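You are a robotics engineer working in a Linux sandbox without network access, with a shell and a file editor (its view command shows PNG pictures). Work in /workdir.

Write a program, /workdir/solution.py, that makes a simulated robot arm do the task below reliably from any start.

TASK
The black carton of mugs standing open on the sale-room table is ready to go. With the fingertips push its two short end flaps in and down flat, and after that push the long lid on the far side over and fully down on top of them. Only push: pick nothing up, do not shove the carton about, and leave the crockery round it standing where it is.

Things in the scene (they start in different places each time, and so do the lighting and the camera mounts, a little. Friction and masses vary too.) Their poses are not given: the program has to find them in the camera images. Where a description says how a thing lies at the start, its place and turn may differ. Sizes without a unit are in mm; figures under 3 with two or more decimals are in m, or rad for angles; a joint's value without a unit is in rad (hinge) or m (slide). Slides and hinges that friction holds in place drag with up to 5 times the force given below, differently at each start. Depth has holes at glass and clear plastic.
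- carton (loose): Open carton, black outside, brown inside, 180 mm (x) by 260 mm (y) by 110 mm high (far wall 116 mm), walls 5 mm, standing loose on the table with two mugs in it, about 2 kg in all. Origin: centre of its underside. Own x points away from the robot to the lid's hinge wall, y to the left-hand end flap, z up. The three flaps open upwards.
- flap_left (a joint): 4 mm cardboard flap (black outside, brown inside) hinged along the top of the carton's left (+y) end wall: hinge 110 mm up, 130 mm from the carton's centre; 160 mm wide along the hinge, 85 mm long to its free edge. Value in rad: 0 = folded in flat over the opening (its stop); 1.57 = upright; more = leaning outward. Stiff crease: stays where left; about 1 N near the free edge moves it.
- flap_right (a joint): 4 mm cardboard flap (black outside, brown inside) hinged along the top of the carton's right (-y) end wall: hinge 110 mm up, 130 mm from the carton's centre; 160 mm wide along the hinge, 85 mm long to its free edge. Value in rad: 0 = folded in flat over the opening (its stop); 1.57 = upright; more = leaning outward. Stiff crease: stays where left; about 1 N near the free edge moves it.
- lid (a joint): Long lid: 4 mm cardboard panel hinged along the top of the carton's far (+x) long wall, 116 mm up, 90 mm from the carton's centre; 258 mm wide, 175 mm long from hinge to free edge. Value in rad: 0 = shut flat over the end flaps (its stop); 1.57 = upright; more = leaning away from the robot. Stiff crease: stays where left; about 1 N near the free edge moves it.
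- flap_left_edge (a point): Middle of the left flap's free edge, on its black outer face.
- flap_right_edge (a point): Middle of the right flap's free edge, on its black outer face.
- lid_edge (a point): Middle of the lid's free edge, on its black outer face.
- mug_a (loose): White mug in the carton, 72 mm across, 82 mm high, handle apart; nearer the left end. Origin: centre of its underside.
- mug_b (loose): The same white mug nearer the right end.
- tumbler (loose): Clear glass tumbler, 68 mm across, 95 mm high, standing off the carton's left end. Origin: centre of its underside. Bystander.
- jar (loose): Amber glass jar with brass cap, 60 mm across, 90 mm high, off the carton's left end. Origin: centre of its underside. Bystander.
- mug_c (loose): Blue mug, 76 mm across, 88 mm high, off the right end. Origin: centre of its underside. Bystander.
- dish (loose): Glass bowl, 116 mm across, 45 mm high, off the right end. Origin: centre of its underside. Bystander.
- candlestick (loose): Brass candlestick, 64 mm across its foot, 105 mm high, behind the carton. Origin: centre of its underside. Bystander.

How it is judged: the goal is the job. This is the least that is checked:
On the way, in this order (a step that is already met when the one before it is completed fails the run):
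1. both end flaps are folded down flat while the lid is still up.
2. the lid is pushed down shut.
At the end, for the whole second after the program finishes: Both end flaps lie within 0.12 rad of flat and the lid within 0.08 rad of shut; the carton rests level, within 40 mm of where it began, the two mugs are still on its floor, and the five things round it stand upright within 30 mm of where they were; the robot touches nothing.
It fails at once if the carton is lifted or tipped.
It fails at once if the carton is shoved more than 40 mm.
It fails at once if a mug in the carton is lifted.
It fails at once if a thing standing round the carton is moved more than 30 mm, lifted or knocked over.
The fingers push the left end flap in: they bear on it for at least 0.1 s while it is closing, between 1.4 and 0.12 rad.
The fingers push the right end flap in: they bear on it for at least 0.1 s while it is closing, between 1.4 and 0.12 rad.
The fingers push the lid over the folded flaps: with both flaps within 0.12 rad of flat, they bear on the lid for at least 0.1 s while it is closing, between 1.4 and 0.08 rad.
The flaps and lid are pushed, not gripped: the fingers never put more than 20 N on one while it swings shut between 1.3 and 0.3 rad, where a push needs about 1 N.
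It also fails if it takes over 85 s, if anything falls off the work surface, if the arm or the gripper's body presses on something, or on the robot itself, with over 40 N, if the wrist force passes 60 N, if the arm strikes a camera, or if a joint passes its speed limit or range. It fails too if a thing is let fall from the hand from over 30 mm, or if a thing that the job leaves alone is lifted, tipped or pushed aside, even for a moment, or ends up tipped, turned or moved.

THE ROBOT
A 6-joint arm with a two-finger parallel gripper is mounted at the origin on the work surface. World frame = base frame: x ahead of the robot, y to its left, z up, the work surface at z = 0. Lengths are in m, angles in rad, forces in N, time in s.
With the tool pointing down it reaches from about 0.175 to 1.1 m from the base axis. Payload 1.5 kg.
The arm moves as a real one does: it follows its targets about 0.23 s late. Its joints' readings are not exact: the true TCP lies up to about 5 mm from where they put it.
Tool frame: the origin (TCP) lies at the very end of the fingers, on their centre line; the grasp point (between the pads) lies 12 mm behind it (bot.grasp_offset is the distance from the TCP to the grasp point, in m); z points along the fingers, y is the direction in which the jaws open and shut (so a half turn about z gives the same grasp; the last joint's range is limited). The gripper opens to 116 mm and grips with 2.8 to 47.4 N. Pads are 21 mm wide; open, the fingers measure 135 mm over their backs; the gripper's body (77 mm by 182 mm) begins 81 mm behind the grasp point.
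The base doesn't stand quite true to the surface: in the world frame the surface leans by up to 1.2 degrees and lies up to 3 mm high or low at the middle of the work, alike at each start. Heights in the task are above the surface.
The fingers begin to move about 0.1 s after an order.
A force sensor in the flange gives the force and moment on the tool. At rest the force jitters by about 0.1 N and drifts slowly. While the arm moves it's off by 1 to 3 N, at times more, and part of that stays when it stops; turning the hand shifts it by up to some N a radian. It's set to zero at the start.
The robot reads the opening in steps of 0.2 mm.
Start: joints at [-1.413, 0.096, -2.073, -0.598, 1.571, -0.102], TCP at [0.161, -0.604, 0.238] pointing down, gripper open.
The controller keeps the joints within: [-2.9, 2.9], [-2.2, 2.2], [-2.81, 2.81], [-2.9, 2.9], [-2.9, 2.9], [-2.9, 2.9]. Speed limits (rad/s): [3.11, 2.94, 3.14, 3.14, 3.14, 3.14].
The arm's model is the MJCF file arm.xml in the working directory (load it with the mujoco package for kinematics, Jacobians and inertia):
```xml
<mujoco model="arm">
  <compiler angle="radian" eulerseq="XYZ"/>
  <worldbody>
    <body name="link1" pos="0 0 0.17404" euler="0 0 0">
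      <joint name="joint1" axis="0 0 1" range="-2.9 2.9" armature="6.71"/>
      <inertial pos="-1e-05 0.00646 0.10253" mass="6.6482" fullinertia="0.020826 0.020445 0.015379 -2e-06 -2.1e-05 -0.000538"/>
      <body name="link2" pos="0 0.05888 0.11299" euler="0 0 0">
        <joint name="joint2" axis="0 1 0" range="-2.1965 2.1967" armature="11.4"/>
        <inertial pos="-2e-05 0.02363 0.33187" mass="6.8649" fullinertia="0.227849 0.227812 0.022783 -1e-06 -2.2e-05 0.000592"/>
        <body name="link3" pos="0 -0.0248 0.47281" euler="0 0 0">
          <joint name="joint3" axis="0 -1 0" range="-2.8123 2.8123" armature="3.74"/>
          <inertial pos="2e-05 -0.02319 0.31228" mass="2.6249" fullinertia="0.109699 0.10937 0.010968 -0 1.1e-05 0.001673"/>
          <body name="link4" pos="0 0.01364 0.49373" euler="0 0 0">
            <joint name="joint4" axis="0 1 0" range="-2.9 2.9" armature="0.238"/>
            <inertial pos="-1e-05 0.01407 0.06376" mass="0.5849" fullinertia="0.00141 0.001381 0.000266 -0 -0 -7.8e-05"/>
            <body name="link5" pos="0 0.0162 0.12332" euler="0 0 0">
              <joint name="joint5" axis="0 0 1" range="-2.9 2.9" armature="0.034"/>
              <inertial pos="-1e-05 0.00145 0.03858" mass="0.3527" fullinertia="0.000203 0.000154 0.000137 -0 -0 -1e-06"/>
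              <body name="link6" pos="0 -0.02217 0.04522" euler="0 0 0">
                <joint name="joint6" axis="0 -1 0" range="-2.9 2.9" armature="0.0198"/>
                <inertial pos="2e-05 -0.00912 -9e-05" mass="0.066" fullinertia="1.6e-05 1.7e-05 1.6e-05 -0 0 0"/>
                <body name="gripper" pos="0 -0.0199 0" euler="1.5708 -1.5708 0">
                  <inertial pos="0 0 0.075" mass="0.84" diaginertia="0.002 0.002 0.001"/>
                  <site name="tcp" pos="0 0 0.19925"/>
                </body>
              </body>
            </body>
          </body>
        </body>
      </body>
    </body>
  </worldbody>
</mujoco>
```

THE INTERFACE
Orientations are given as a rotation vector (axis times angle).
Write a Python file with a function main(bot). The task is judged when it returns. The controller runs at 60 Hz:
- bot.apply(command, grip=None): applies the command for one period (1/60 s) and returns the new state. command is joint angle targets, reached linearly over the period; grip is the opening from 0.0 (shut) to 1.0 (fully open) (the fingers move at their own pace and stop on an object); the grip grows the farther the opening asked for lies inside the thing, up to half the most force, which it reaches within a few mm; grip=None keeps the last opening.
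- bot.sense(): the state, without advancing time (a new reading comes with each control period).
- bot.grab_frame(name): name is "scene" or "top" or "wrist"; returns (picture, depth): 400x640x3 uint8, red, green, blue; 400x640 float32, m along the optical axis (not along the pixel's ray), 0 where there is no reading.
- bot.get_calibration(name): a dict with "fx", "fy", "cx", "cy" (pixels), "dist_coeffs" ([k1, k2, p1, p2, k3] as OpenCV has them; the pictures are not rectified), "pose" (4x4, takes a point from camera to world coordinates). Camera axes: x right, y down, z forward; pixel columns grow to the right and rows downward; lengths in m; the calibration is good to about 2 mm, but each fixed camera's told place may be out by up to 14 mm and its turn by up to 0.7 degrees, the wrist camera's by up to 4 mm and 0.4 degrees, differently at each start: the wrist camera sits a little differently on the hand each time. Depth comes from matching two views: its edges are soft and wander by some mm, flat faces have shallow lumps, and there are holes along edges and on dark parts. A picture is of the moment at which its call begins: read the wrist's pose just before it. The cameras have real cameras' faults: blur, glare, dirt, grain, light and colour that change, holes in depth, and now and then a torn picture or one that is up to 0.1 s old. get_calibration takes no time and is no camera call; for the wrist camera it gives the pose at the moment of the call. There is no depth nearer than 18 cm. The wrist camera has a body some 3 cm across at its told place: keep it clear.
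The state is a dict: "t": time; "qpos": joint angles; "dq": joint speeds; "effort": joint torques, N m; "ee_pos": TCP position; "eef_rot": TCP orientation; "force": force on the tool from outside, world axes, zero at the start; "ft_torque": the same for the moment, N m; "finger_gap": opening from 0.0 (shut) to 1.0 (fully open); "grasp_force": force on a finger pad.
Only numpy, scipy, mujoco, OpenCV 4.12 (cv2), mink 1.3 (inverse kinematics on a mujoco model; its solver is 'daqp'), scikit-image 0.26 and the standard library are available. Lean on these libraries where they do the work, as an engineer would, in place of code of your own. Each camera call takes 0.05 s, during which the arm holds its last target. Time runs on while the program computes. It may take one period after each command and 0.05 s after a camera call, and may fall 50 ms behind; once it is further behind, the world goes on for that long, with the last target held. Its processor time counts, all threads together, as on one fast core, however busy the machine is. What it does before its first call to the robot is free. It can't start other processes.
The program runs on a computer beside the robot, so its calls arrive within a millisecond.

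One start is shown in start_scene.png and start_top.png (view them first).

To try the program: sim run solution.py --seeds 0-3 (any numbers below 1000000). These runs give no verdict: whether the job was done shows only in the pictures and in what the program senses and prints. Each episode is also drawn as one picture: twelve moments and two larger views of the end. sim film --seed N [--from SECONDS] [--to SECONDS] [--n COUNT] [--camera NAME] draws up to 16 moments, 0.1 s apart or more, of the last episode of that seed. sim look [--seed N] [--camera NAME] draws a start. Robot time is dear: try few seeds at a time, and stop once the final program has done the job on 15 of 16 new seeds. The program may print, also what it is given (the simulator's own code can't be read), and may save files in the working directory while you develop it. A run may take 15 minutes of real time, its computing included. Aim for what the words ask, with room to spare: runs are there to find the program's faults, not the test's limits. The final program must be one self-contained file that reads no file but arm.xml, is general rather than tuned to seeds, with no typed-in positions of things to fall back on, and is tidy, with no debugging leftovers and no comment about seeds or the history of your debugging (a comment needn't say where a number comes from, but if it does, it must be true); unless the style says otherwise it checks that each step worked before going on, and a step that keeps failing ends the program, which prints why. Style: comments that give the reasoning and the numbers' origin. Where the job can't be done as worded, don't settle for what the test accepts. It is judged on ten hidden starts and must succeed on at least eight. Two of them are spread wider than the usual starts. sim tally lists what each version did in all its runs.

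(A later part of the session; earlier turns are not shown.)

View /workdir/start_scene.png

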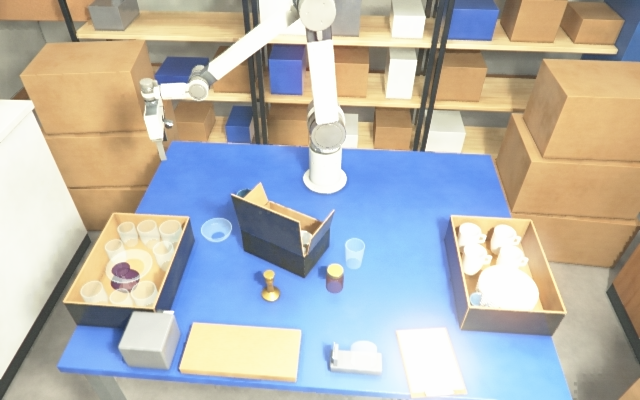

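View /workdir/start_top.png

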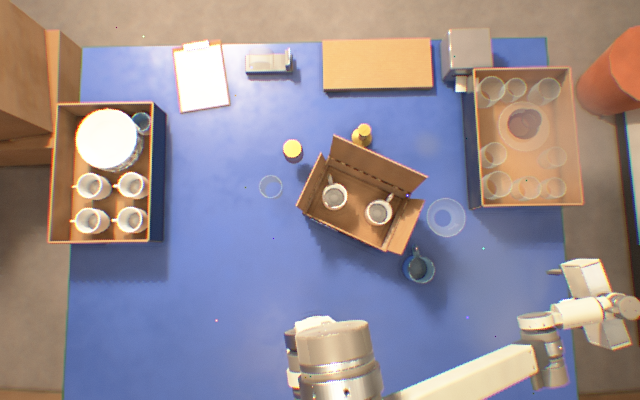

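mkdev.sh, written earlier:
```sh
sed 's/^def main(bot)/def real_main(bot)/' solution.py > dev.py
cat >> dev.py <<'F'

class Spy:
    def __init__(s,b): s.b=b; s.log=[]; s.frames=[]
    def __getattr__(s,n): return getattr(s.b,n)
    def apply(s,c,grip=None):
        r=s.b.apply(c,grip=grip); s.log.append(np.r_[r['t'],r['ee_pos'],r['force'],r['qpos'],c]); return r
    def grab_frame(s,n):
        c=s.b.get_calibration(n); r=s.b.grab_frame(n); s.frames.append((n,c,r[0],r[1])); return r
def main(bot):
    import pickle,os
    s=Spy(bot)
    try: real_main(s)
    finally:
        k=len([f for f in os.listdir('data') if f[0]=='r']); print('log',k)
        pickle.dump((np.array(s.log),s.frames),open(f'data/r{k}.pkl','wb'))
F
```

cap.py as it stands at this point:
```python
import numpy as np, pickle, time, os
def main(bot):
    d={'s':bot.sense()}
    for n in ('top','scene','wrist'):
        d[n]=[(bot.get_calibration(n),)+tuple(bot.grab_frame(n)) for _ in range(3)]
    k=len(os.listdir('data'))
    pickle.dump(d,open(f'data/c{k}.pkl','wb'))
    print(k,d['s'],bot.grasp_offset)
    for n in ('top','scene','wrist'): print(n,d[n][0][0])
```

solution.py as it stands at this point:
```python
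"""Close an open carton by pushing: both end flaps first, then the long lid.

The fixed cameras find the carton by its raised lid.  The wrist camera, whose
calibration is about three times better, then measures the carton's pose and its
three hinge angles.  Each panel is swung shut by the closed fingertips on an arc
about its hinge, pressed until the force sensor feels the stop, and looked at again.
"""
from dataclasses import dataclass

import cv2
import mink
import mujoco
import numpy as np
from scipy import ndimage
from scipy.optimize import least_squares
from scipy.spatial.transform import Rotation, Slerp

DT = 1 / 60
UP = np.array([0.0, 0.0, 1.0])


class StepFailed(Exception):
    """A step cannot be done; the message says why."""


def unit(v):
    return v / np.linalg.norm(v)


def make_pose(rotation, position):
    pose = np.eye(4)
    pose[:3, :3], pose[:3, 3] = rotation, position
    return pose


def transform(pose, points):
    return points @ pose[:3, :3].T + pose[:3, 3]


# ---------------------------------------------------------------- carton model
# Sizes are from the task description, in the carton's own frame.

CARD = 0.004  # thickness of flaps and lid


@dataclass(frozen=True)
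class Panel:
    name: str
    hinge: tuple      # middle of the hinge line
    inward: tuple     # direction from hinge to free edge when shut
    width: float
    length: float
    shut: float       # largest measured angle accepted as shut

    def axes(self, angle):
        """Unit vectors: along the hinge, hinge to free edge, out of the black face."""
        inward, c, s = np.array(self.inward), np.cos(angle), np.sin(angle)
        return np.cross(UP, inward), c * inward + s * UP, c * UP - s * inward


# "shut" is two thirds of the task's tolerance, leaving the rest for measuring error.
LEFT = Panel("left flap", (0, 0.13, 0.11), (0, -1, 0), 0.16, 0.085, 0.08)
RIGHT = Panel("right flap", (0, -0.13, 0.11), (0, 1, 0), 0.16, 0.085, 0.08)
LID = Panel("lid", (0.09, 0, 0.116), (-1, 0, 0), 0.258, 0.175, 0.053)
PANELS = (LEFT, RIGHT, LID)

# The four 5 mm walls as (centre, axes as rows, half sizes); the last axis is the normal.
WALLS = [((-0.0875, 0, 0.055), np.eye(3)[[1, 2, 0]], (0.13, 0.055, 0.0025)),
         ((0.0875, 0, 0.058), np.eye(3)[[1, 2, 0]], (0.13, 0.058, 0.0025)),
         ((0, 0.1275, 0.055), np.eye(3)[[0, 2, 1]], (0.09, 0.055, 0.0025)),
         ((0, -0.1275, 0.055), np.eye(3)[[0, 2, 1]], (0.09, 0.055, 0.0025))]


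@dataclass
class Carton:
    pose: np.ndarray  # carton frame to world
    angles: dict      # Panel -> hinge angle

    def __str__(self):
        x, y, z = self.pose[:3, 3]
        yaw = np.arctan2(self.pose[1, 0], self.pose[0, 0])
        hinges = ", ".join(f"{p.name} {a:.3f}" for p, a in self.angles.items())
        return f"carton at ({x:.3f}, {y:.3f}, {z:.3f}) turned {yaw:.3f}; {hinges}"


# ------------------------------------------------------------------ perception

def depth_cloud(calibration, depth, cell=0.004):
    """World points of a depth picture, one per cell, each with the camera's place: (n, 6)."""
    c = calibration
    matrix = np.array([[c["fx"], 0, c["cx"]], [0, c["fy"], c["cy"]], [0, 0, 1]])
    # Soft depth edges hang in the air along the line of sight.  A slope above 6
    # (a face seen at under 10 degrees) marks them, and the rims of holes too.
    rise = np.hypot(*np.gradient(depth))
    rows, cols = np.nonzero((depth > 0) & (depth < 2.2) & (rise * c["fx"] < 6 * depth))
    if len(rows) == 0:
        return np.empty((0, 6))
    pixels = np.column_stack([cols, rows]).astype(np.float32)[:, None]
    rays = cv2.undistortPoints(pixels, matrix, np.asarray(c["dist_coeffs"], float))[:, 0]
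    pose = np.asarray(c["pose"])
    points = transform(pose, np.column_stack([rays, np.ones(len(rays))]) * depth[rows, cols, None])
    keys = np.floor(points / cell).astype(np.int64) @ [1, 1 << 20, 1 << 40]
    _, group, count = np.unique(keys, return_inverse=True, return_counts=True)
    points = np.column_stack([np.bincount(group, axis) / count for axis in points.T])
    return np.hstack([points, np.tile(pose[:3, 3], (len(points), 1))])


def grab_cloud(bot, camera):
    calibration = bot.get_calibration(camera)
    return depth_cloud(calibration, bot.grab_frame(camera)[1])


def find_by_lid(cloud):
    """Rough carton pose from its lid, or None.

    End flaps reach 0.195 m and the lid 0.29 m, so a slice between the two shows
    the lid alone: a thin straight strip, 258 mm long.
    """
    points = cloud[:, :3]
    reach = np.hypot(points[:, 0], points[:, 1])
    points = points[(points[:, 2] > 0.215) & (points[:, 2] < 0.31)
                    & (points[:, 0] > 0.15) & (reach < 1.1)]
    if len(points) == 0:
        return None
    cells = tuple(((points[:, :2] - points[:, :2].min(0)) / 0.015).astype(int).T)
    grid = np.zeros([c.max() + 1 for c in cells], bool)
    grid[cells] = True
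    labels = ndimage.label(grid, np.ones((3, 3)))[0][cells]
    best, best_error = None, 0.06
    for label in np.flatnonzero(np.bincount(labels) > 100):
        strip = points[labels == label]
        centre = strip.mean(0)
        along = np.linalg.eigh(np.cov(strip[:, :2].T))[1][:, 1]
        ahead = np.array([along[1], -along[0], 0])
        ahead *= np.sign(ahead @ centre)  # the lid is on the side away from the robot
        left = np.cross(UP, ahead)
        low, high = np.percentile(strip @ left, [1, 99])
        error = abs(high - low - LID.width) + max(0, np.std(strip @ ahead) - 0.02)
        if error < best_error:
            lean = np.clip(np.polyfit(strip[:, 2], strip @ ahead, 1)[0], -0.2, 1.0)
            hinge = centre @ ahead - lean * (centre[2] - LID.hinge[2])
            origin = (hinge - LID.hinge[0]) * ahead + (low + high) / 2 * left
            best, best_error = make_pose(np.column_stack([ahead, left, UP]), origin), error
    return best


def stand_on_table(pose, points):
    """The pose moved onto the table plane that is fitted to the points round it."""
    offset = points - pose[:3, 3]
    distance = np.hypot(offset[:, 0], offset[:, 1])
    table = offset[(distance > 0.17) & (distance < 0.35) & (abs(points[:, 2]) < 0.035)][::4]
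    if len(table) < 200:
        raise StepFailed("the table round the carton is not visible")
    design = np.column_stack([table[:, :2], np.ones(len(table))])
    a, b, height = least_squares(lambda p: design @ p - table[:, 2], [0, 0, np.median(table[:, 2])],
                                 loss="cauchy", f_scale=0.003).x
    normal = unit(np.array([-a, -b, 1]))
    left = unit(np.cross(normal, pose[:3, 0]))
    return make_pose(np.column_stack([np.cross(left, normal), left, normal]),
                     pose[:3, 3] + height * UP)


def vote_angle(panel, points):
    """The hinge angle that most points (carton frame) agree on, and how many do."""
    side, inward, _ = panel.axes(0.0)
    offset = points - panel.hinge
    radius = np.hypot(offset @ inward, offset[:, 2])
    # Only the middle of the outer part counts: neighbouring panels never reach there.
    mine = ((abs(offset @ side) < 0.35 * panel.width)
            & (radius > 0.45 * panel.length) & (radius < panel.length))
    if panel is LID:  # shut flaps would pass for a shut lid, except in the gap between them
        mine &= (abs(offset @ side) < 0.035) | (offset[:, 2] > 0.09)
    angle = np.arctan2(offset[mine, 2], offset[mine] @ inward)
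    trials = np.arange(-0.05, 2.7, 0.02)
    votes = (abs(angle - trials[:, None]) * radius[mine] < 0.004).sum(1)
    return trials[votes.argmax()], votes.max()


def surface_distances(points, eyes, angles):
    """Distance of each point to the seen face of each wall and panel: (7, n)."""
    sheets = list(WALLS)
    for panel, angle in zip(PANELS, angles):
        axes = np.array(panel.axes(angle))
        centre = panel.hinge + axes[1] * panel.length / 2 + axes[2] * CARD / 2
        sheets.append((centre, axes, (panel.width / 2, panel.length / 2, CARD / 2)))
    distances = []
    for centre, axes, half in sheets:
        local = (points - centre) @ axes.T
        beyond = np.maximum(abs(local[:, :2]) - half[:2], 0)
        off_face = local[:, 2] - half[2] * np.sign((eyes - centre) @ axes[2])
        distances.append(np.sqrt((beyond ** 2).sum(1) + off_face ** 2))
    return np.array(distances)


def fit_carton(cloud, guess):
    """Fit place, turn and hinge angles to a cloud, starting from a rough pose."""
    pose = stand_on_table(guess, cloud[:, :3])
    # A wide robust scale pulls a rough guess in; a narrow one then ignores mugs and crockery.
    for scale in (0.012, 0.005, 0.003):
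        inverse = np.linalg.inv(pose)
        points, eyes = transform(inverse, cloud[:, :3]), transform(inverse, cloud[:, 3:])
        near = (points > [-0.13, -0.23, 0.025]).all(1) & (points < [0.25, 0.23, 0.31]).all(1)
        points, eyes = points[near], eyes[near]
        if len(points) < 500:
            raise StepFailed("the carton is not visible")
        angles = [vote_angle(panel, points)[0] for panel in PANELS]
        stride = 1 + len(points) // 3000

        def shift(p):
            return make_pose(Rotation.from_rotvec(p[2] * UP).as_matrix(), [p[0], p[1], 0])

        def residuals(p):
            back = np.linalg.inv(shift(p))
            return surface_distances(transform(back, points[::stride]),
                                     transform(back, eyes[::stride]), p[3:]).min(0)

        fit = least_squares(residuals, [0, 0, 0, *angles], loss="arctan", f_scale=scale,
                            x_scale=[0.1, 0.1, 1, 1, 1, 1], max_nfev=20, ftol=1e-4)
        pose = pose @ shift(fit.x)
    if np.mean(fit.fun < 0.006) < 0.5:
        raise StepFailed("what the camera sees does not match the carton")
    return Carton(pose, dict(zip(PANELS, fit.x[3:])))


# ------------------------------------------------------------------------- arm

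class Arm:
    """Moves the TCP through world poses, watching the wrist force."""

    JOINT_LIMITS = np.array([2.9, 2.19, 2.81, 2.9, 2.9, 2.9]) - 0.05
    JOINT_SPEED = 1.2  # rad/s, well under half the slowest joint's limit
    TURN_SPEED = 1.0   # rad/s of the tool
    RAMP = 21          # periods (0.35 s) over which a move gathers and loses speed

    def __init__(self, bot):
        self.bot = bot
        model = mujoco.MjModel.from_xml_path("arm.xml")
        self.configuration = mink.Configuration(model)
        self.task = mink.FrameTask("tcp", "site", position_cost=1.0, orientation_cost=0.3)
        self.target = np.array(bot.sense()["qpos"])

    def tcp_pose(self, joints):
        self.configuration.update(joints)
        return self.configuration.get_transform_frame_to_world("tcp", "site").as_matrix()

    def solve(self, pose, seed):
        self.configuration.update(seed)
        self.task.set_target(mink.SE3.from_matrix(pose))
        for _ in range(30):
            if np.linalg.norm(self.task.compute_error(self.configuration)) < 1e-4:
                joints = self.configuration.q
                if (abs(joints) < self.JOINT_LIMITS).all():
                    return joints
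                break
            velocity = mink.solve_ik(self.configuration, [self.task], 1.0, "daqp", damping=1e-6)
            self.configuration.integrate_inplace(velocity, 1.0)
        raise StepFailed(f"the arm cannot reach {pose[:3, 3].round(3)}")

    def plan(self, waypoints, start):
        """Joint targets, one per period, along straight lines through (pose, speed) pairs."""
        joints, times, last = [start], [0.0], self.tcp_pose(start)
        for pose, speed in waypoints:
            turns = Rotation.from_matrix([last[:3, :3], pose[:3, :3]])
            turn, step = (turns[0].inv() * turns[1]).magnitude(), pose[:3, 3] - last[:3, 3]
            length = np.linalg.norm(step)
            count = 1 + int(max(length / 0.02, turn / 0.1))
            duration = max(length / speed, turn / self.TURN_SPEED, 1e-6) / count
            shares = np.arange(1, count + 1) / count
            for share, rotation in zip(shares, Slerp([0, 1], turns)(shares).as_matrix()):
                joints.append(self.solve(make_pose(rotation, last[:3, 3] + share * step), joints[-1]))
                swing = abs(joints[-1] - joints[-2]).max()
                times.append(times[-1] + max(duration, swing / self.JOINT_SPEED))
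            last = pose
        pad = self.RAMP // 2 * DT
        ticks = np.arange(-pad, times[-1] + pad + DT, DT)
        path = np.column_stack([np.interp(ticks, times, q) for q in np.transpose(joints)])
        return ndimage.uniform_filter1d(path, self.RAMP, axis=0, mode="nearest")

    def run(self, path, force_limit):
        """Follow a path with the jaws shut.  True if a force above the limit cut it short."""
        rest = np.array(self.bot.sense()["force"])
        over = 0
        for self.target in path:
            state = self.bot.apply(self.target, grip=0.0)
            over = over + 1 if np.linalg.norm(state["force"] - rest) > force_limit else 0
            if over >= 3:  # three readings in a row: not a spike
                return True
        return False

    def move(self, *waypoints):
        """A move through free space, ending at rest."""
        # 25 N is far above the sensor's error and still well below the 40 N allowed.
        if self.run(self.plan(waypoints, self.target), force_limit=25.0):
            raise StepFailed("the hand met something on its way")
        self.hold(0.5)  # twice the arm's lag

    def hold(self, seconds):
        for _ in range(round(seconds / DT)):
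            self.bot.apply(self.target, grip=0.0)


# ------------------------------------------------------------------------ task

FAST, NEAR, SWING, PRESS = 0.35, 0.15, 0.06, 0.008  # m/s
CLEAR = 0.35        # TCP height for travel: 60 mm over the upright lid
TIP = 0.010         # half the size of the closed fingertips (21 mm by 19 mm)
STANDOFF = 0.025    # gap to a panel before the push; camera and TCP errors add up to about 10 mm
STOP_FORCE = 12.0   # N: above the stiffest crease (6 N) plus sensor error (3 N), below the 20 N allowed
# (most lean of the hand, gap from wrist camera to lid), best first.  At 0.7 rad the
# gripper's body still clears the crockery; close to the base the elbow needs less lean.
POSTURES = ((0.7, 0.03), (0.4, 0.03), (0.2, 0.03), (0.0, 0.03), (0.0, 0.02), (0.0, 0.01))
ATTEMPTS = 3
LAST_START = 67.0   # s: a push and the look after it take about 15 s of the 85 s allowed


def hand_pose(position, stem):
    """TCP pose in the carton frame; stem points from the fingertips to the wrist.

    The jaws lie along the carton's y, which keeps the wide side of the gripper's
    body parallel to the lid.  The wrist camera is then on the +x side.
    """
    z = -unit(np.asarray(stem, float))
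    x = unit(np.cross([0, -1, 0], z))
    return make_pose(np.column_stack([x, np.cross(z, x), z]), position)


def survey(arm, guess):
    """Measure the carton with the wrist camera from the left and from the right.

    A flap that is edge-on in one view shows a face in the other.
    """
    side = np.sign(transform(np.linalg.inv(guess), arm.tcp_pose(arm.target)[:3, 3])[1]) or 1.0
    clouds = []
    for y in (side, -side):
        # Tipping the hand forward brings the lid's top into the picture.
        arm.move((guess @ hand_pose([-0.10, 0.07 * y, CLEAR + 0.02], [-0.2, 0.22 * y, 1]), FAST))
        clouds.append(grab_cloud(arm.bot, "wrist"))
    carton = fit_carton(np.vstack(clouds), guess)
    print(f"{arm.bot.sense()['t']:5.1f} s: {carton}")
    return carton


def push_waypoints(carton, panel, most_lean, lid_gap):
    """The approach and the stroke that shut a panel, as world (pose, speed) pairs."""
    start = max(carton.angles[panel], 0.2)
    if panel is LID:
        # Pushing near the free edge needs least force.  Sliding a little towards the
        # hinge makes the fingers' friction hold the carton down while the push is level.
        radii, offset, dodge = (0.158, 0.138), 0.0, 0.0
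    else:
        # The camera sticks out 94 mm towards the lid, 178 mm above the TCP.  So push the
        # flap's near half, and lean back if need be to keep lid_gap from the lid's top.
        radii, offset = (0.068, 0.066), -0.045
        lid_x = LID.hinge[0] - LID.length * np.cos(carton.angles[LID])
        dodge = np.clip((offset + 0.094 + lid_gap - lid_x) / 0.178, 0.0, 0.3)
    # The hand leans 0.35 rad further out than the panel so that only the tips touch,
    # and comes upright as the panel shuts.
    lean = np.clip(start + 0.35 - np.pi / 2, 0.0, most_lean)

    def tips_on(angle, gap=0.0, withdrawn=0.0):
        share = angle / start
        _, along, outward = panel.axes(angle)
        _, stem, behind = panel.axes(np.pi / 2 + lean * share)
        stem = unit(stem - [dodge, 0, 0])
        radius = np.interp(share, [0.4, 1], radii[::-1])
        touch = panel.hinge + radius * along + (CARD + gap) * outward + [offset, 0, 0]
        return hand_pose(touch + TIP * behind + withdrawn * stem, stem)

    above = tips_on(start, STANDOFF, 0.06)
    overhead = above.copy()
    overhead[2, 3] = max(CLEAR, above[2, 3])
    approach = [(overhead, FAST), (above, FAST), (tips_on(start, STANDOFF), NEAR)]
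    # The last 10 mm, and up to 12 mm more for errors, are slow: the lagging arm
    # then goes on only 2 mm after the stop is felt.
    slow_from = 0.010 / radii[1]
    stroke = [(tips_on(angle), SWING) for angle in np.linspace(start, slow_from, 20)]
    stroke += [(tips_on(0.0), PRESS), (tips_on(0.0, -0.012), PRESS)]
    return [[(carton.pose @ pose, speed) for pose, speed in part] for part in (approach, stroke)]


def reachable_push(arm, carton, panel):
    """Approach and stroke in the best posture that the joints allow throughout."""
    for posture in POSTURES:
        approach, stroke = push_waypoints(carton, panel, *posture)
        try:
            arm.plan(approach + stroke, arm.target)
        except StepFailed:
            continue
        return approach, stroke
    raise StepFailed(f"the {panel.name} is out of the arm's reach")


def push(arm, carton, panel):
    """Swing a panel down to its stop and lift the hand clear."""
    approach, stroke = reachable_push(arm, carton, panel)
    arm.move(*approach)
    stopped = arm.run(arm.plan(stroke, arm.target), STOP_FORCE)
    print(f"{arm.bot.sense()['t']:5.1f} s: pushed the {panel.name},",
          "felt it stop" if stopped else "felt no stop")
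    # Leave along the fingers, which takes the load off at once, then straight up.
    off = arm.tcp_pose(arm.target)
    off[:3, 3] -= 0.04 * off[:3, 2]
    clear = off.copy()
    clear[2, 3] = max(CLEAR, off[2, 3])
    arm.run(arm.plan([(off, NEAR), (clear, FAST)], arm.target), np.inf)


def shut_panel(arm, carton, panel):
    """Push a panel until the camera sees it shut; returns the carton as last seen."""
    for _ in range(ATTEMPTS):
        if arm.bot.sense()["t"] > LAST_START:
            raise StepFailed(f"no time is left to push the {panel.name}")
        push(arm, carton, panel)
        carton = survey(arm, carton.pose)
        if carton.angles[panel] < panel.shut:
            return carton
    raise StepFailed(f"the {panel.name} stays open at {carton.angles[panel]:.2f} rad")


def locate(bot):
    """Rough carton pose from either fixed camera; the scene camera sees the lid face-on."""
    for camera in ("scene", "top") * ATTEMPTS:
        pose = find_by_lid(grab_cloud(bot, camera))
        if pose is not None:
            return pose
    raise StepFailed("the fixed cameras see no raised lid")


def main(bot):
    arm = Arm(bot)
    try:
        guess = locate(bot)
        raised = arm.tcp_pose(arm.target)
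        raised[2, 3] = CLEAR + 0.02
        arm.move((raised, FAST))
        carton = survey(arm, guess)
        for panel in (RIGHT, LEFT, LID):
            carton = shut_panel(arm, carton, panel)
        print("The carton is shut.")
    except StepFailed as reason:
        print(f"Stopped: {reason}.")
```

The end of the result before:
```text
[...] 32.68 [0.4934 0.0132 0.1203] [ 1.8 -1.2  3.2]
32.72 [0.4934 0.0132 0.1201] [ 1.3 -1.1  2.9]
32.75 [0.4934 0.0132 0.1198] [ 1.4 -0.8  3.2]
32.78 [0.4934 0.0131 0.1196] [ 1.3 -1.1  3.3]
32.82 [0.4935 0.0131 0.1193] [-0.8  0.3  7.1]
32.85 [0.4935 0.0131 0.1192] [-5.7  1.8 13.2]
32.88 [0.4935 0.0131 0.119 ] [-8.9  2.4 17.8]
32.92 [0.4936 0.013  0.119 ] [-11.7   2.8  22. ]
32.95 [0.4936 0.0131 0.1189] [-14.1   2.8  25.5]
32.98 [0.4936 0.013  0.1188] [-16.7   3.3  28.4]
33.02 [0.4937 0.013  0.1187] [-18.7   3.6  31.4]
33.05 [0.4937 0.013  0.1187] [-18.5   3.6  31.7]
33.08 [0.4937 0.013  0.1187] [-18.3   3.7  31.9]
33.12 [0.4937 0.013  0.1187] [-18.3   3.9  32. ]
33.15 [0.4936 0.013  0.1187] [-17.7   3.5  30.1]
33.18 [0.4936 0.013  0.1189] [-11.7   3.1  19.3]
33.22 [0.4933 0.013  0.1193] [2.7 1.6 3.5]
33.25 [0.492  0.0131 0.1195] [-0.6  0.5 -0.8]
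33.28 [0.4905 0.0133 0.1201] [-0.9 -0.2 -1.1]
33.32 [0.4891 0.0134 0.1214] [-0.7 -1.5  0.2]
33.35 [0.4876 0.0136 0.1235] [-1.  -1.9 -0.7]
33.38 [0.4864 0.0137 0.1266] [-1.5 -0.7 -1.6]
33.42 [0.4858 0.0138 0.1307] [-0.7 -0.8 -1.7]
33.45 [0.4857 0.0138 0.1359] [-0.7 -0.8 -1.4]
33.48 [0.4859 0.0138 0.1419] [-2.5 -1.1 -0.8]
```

```bash
cd /workdir; python - <<'E'
s=open('solution.py').read()
def rep(a,b):
    global s
    assert s.count(a)==1,a
    s=s.replace(a,b)
rep('''    angles: dict      # Panel -> hinge angle
''','''    angles: dict      # Panel -> hinge angle, for the panels that were asked for
''')
rep('''def fit_carton(cloud, guess):
    """Fit place, turn and hinge angles to a cloud, starting from a rough pose."""''','''def fit_carton(cloud, guess, wanted):
    """Fit place, turn and the wanted panels' angles to a cloud, starting from a rough pose."""''')
rep('''        angles = [vote_angle(panel, points)[0] for panel in PANELS]
''','''        angles, votes = zip(*(vote_angle(panel, points) for panel in PANELS))
''')
rep('''    return Carton(pose, dict(zip(PANELS, fit.x[3:])))
''','''    found = {}
    for panel, angle, voted, count in zip(PANELS, fit.x[3:], angles, votes):
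        if panel in wanted:
            # A flap in full view gives some 300 votes (its voting area over the cell's).
            if count < 40 or abs(angle - voted) > 0.2:
                raise StepFailed(f"the {panel.name} cannot be made out")
            found[panel] = angle
    return Carton(pose, found)
''')
rep('''        """Follow a path with the jaws shut.  True if a force above the limit cut it short."""
        rest = np.array(self.bot.sense()["force"])
        over = 0
        for self.target in path:
            state = self.bot.apply(self.target, grip=0.0)
            over = over + 1 if np.linalg.norm(state["force"] - rest) > force_limit else 0
''','''        """Follow a path with the jaws shut.  True if a force above the limit cut it short.

        The limit, one number or one per period, counts from the force at the outset,
        which takes out the sensor's drift.
        """
        rest = np.array(self.bot.sense()["force"])
        over = 0
        for target, limit in zip(path, np.broadcast_to(force_limit, len(path))):
            self.target = target
            state = self.bot.apply(target, grip=0.0)
            over = over + 1 if np.linalg.norm(state["force"] - rest) > limit else 0
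''')
rep('''        if self.run(self.plan(waypoints, self.target), force_limit=25.0):
            raise''','''        path = self.plan(waypoints, self.target)
        if self.run(path, force_limit=25.0):
            reached = np.linalg.norm(path - self.target, axis=1).argmin()
            self.run(path[reached::-1], np.inf)
            raise''')
rep("0.06, 0.008  # m/s","0.06, 0.004  # m/s")
rep('''STOP_FORCE = 12.0   # N: above the stiffest crease (6 N) plus sensor error (3 N), below the 20 N allowed
''','''SLOW_GAP = 0.010    # the press starts this far above the expected stop ...
OVERTRAVEL = 0.012  # ... and may go this far below it
STOP_FORCE = 12.0   # N: above the stiffest crease (5 N at the edge, 6.5 N at the tips) plus sensor error (3 N)
JAM_FORCE = 17.0    # N: the swing adds the fingers' friction, but must stay under the 20 N allowed
''')
rep("LAST_START = 67.0   # s: a push and the look after it take about 15 s","LAST_START = 68.0   # s: a push and the look after it take up to about 16 s")
a=s.index("def survey("); b=s.index("def push_waypoints")
s=s[:a]+'''def survey(arm, guess, wanted):
    """Measure the carton with the wrist camera from the left and from the right.

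    A flap that is edge-on in one view shows a face in the other.
    """
    for attempt in range(ATTEMPTS):
        hand_y = transform(np.linalg.inv(guess), arm.tcp_pose(arm.target)[:3, 3])[1]
        clouds = []
        for side in (1, -1) if hand_y > 0 else (-1, 1):
            # Tipping the hand forward brings the lid's top into the picture.
            # Each new attempt looks from further out, in case glare hid a panel.
            view = hand_pose([-0.10, (0.07 + 0.03 * attempt) * side, CLEAR + 0.02],
                             [-0.2, (0.22 + 0.08 * attempt) * side, 1])
            arm.move((guess @ view, FAST))
            clouds.append(grab_cloud(arm.bot, "wrist"))
        try:
            carton = fit_carton(np.vstack(clouds), guess, wanted)
        except StepFailed as failure:
            reason = str(failure)
            report(arm, reason)
        else:
            report(arm, carton)
            return carton
    raise StepFailed(reason)


'''+s[b:]
rep('''def hand_pose(''','''def report(arm, message):
    print(f"{arm.bot.sense()['t']:5.1f} s: {message}")


def hand_pose(''')
rep('''    # The last 10 mm, and up to 12 mm more for errors, are slow: the lagging arm
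    # then goes on only 2 mm after the stop is felt.
    slow_from = 0.010 / radii[1]
    stroke = [(tips_on(angle), SWING) for angle in np.linspace(start, slow_from, 20)]
    stroke += [(tips_on(0.0), PRESS), (tips_on(0.0, -0.012), PRESS)]
''','''    # The stop is hard (about 15 N/mm, measured), so the end of the stroke is slow:
    # the lagging arm then goes on less than 1 mm after the stop is felt.
    stroke = [(tips_on(angle), SWING) for angle in np.linspace(start, SLOW_GAP / radii[1], 20)]
    stroke += [(tips_on(0.0), PRESS), (tips_on(0.0, -OVERTRAVEL), PRESS)]
''')
rep('''    stopped = arm.run(arm.plan(stroke, arm.target), STOP_FORCE)
    print(f"{arm.bot.sense()['t']:5.1f} s: pushed the {panel.name},",
          "felt it stop" if stopped else "felt no stop")
''','''    path = arm.plan(stroke, arm.target)
    limits = np.full(len(path), JAM_FORCE)
    limits[-round((SLOW_GAP + OVERTRAVEL) / PRESS / DT):] = STOP_FORCE
    stopped = arm.run(path, limits)
    report(arm, f"pushed the {panel.name}, " + ("felt it stop" if stopped else "felt no stop"))
''')
a=s.index("def shut_panel("); b=s.index("def locate")
s=s[:a]+'''def shut_panels(arm, carton, panels):
    """Push the panels in turn until one look shows them all shut; returns that look."""
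    pushes = dict.fromkeys(panels, 0)
    while still_open := [p for p in panels if carton.angles[p] > p.shut]:
        panel = still_open[0]
        if pushes[panel] == ATTEMPTS:
            raise StepFailed(f"the {panel.name} stays open at {carton.angles[panel]:.2f} rad")
        if arm.bot.sense()["t"] > LAST_START:
            raise StepFailed(f"no time is left to push the {panel.name}")
        pushes[panel] += 1
        push(arm, carton, panel)
        carton = survey(arm, carton.pose, (*panels, LID))
    return carton


'''+s[b:]
rep('''        carton = survey(arm, guess)
        for panel in (RIGHT, LEFT, LID):
            carton = shut_panel(arm, carton, panel)
''','''        carton = survey(arm, guess, PANELS)
        carton = shut_panels(arm, carton, (RIGHT, LEFT))
        shut_panels(arm, carton, (LID,))
''')
open('solution.py','w').write(s)
E
sh mkdev.sh; sim run dev.py --seeds 4-7
```

```text
seed 4: ran (38.09 s, 0.62 s of it while the program computed)
  peaks (forces smoothed over 0.04 s; joint_speed as a share of its limit): {'wrist_N': 20.75, 'joint_speed': 0.39}
  printed:
      5.5 s: carton at (0.530, -0.021, -0.006) turned -0.580; left flap 1.870, right flap 1.586, lid 1.497
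     11.5 s: pushed the right flap, felt it stop
     15.3 s: carton at (0.531, -0.019, -0.006) turned -0.581; left flap 1.835, right flap 0.008, lid 1.498
     21.4 s: pushed the left flap, felt it stop
     25.3 s: carton at (0.531, -0.020, -0.006) turned -0.581; left flap 0.008, right flap 0.009, lid 1.498
     32.9 s: pushed the lid, felt it stop
     36.8 s: carton at (0.528, -0.019, -0.006) turned -0.578; lid 0.009
    The carton is shut.
    log 1
seed 5: ran (40.5 s, 0.7 s of it while the program computed)
  peaks (forces smoothed over 0.04 s; joint_speed as a share of its limit): {'wrist_N': 23.17, 'joint_speed': 0.39}
  printed:
      5.4 s: carton at (0.483, -0.023, -0.002) turned -0.135; left flap 1.526, right flap 1.457, lid 1.472
     12.1 s: pushed the right flap, felt it stop
     16.1 s: carton at (0.482, -0.021, -0.002) turned -0.135; left flap 1.506, right flap 0.008, lid 1.472
     22.6 s: pushed the left flap, felt it stop
     26.6 s: carton at (0.482, -0.021, -0.002) turned -0.135; left flap 0.007, right flap 0.007, lid 1.473
     35.0 s: pushed the lid, felt it stop
     39.2 s: carton at (0.480, -0.023, -0.002) turned -0.134; lid 0.003
    The carton is shut.
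    log 2
seed 6: ran (44.43 s, 0.71 s of it while the program computed)
  peaks (forces smoothed over 0.04 s; joint_speed as a share of its limit): {'wrist_N': 27.67, 'joint_speed': 0.4}
  printed:
      5.7 s: carton at (0.448, 0.062, 0.000) turned -0.011; left flap 1.439, right flap 1.809, lid 1.559
     13.9 s: pushed the right flap, felt it stop
     18.0 s: carton at (0.448, 0.062, -0.000) turned -0.013; left flap 1.433, right flap 0.012, lid 1.559
     25.3 s: pushed the left flap, felt it stop
     29.4 s: carton at (0.448, 0.059, -0.000) turned -0.012; left flap 0.009, right flap 0.014, lid 1.560
     38.9 s: pushed the lid, felt it stop
     43.1 s: carton at (0.446, 0.059, -0.000) turned -0.013; lid 0.002
    The carton is shut.
    log 4
seed 7: ran (40.18 s, 0.6 s of it while the program computed)
  peaks (forces smoothed over 0.04 s; joint_speed as a share of its limit): {'wrist_N': 22.11, 'joint_speed': 0.4}
  printed:
      5.6 s: carton at (0.499, 0.025, -0.003) turned -0.363; left flap 1.116, right flap 1.259, lid 1.642
     12.1 s: pushed the right flap, felt it stop
     16.0 s: carton at (0.499, 0.026, -0.003) turned -0.363; left flap 1.101, right flap 0.016, lid 1.643
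     22.0 s: pushed the left flap, felt it stop
     25.9 s: carton at (0.499, 0.025, -0.003) turned -0.362; left flap 0.018, right flap 0.015, lid 1.644
     34.9 s: pushed the lid, felt it stop
     38.9 s: carton at (0.497, 0.027, -0.003) turned -0.360; lid 0.006
    The carton is shut.
    log 3
seed 4 drawn, picture: /workdir/pics/film_13_4.png
seed 5 drawn, picture: /workdir/pics/film_13_5.png
seed 6 drawn, picture: /workdir/pics/film_13_6.png
seed 7 drawn, picture: /workdir/pics/film_13_7.png
4 run
```

```bash
cd /workdir; cat > an.py <<'E'
import pickle,sys,numpy as np,cv2
ims=[]
for k in sys.argv[1:]:
    L,F=pickle.load(open(f'data/r{k}.pkl','rb'))
    im=np.full((260,1500,3),255,np.uint8)
    for f in(0,10,20): cv2.line(im,(0,200-f*7),(1500,200-f*7),(200,200,200))
    def P(y,c): cv2.polylines(im,[np.c_[L[:,0]*33,200-y*7].astype(np.int32)],False,c)
    P(np.linalg.norm(L[:,4:7],axis=1),(0,0,0));P(np.hypot(L[:,4],L[:,5]),(0,0,255));P((L[:,3]-.2)*100,(255,0,0))
    ims.append(im); print(k,abs(L[:,9]).max())
cv2.imwrite('a.png',np.vstack(ims))
E
python an.py 1 2 4 3; sim film --seed 4 --from 17.5 --to 22 --n 8 --camera top;  sim film --seed 5 --from 7 --to 12 --n 8 --camera scene
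```

View /workdir/a.png

```text
1 2.6076646572688555
2 2.5997175828488452
4 2.648870504479923
3 2.587788265934028
picture: /workdir/pics/part_0_4.png
picture: /workdir/pics/part_1_5.png
```

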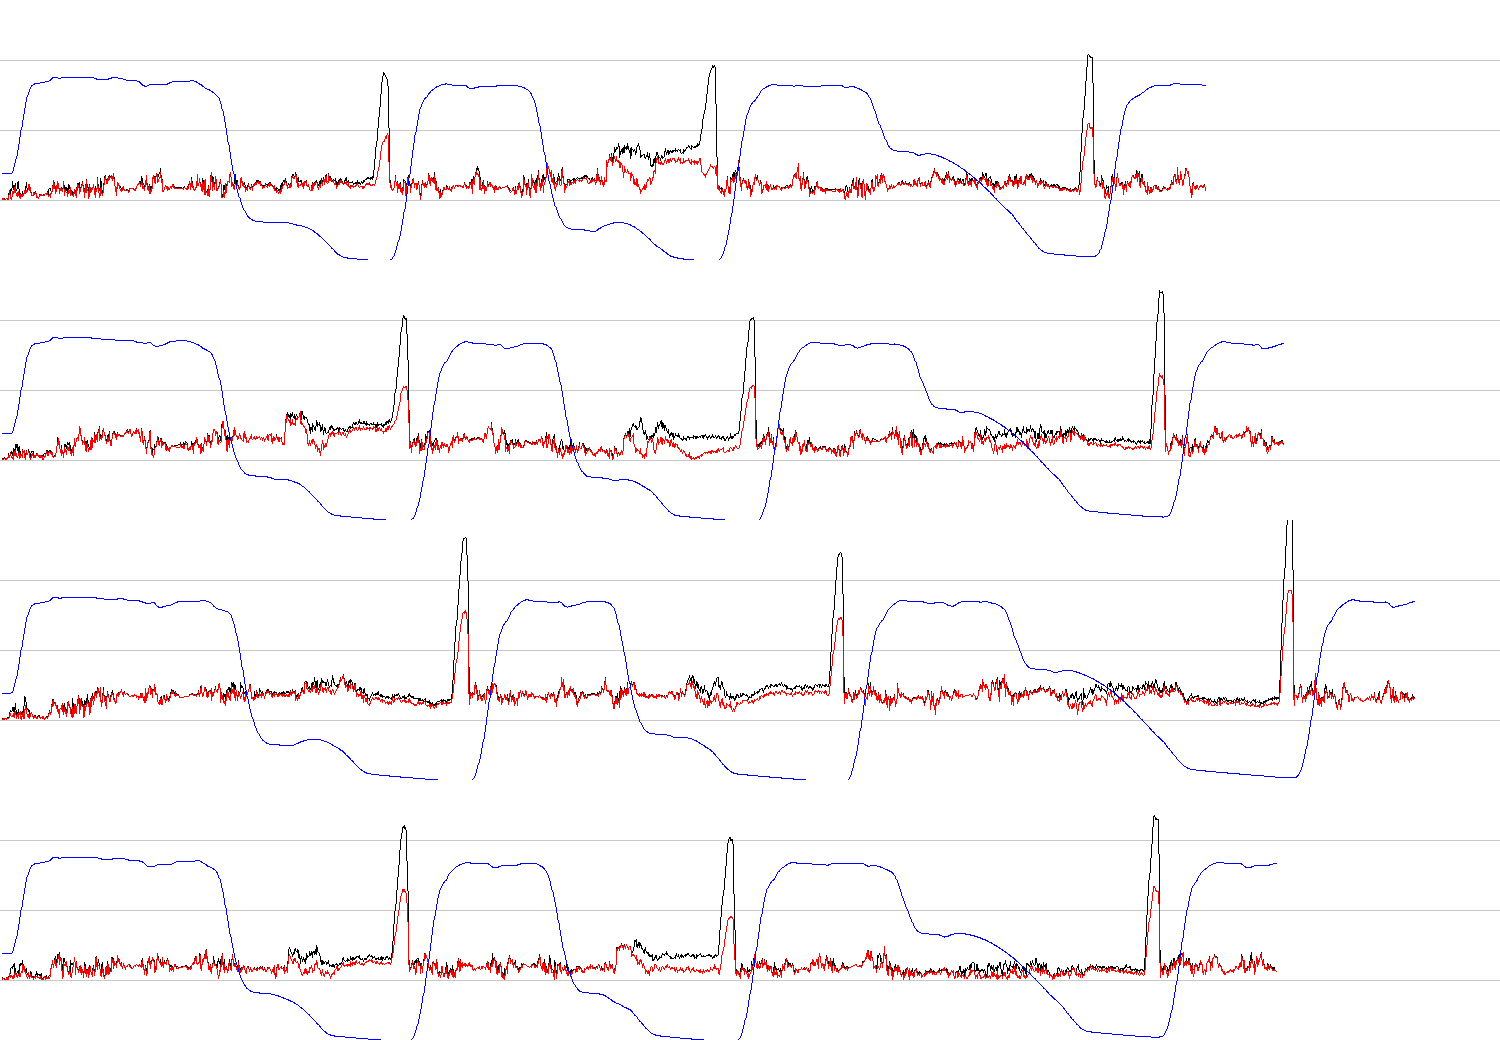

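View /workdir/pics/part_0_4.png

View /workdir/pics/part_1_5.png

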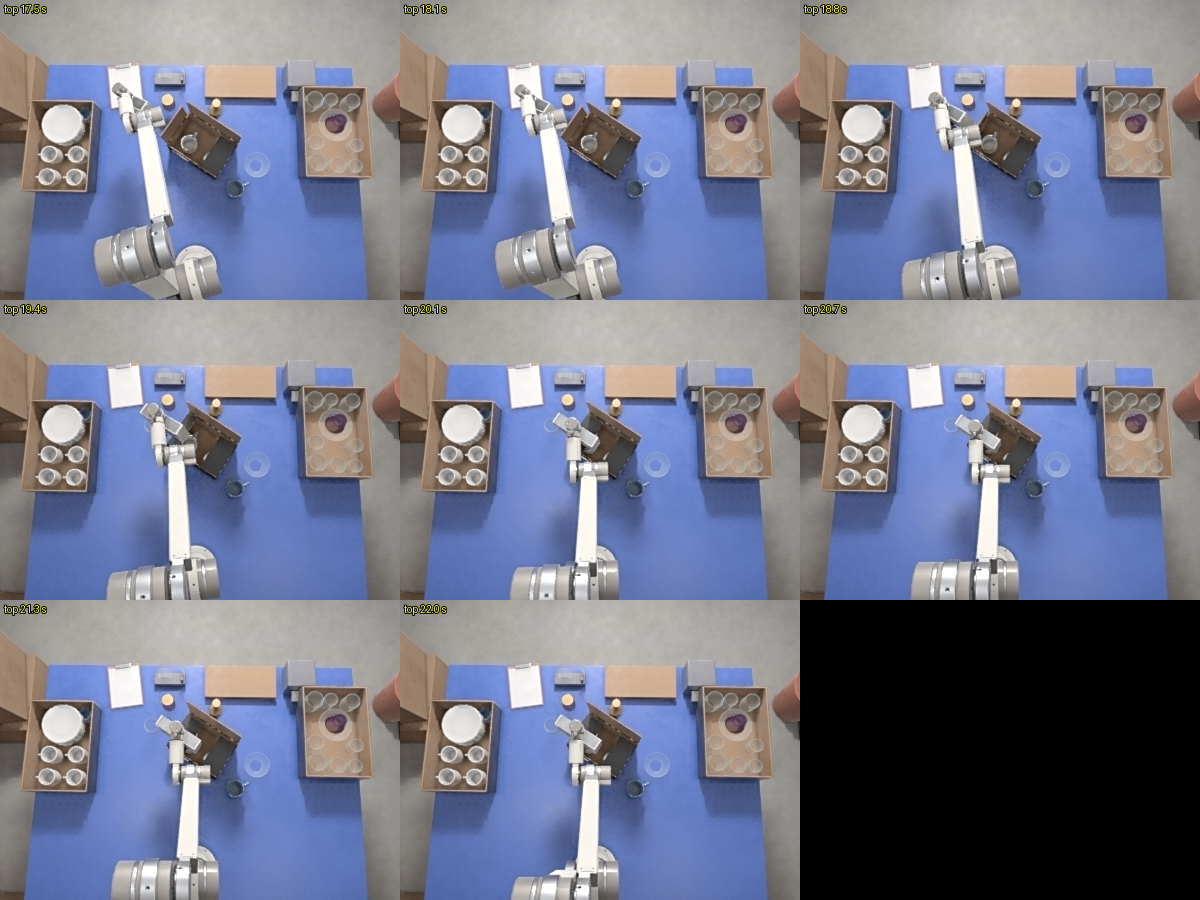

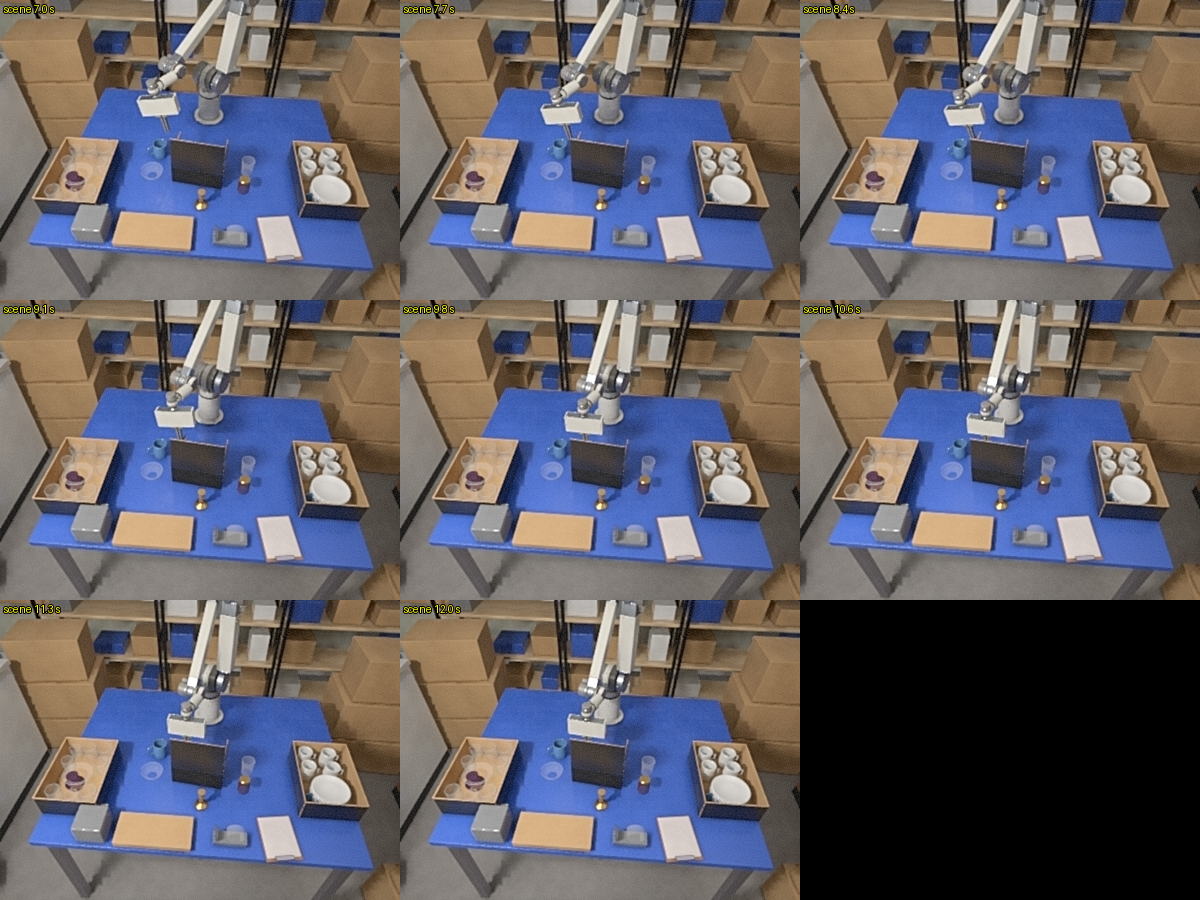

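```bash
cd /workdir; python - <<'E'
s=open('solution.py').read()
def rep(a,b):
    global s
    assert s.count(a)==1,a
    s=s.replace(a,b)
rep("SLOW_GAP = 0.010 ","SLOW_GAP = 0.015 ")
rep("start = max(carton.angles[panel], 0.2)","start = max(carton.angles[panel], 0.3)  # a repeat push also begins above the slow part")
rep("LAST_START = 68.0   # s: a push and the look after it take up to about 16 s","LAST_START = 66.0   # s: a push and the look after it take up to about 18 s")
rep("points[:, 2] > 0.215","points[:, 2] > 0.225")
open('solution.py','w').write(s)
E
cat > t3.py <<'E'
from solution import *
import pickle,itertools
rng=np.random.default_rng(0)
for k in range(8):
    d=pickle.load(open(f'data/c{k}.pkl','rb'))
    print(k,[(None if g is None else np.r_[g[:2,3],np.arctan2(g[1,0],g[0,0])].round(3).tolist()) for g in [find_by_lid(depth_cloud(f[0],f[2])) for f in d['scene'][:2]+d['top'][:1]]])
for k in range(5):
    L,F=pickle.load(open(f'data/r{k}.pkl','rb'))
    g=find_by_lid(depth_cloud(F[0][1],F[0][3])); W=[f for f in F if f[0]=='wrist']
    cl=np.vstack([depth_cloud(f[1],f[3]) for f in W[:2]]); ref=fit_carton(cl,g,PANELS); print(ref, (g-ref.pose)[:2,3].round(3))
    print([vote_angle(p,transform(np.linalg.inv(ref.pose),cl[:,:3]))[1] for p in PANELS])
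    for i in range(12):
        e=rng.uniform(-1,1,3)*[.045,.045,.15]
        try:
            r=fit_carton(cl,ref.pose@make_pose(Rotation.from_rotvec(e[2]*UP).as_matrix(),[e[0],e[1],0]),PANELS)
            if np.abs(r.pose-ref.pose)[:3,3].max()>.002 or max(abs(r.angles[p]-ref.angles[p]) for p in PANELS)>.04: print('  BAD',e.round(3),r)
        except StepFailed as x: print('  fail',e.round(3),x)
class B:
    def sense(s): return d['s']
arm=Arm(B());q0=arm.target
for x,y,yaw in itertools.product((.40,.43,.62),(-.15,0,.15),(-.8,-.4,0,.4)):
    P=make_pose(Rotation.from_rotvec(yaw*UP).as_matrix(),[x,y,0]); c=Carton(P,{LEFT:2.0,RIGHT:2.0,LID:1.45})
    try:
        arm.target=arm.plan([(P@hand_pose([-.1,.07*s,.37],[-.2,.22*s,1]),FAST) for s in(-1,1)],q0)[-1]
        for pn in PANELS: reachable_push(arm,c,pn)
    except StepFailed as e: print(x,y,yaw,e)
E
OMP_NUM_THREADS=1 python t3.py
```

```text
0 [[0.46, -0.071, -0.062], [0.458, -0.071, -0.052], [0.473, -0.074, -0.045]]
1 [[0.535, 0.09, -0.098], [0.533, 0.09, -0.099], [0.509, 0.11, -0.114]]
2 [[0.537, 0.005, -0.071], [0.539, 0.005, -0.081], [0.535, 0.002, -0.087]]
3 [[0.53, -0.027, -0.575], [0.53, -0.028, -0.573], [0.514, -0.021, -0.577]]
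4 [[0.504, 0.062, -0.119], [0.506, 0.062, -0.137], [0.52, 0.05, -0.129]]
5 [[0.483, -0.032, -0.117], [0.482, -0.031, -0.115], [0.474, -0.019, -0.126]]
6 [[0.462, 0.056, 0.007], [0.463, 0.057, -0.003], [0.445, 0.057, -0.012]]
7 [[0.495, 0.034, -0.36], [0.495, 0.035, -0.37], [0.504, 0.021, -0.355]]
carton at (0.532, 0.009, -0.001) turned -0.081; left flap 1.640, right flap 1.850, lid 1.473 [ 0.009 -0.005]
[np.int64(494), np.int64(866), np.int64(2231)]
carton at (0.530, -0.021, -0.006) turned -0.580; left flap 1.870, right flap 1.586, lid 1.497 [ 0.001 -0.005]
[np.int64(923), np.int64(469), np.int64(2549)]
carton at (0.483, -0.023, -0.002) turned -0.135; left flap 1.526, right flap 1.457, lid 1.472 [-0.002 -0.009]
[np.int64(414), np.int64(440), np.int64(2294)]
carton at (0.499, 0.025, -0.003) turned -0.363; left flap 1.116, right flap 1.259, lid 1.642 [-0.004  0.008]
[np.int64(440), np.int64(625), np.int64(2731)]
carton at (0.448, 0.062, -0.000) turned -0.011; left flap 1.438, right flap 1.809, lid 1.558 [ 0.015 -0.004]
[np.int64(439), np.int64(862), np.int64(2435)]
0.4 -0.15 0.4 the left flap is out of the arm's reach
0.4 0 -0.8 the right flap is out of the arm's reach
0.4 0 -0.4 the right flap is out of the arm's reach
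0.4 0 0.4 the left flap is out of the arm's reach
0.4 0.15 -0.8 the right flap is out of the arm's reach
0.4 0.15 -0.4 the right flap is out of the arm's reach
0.43 -0.15 0.4 the left flap is out of the arm's reach
0.43 0 -0.8 the right flap is out of the arm's reach
0.43 0.15 -0.8 the right flap is out of the arm's reach
0.43 0.15 -0.4 the right flap is out of the arm's reach
```

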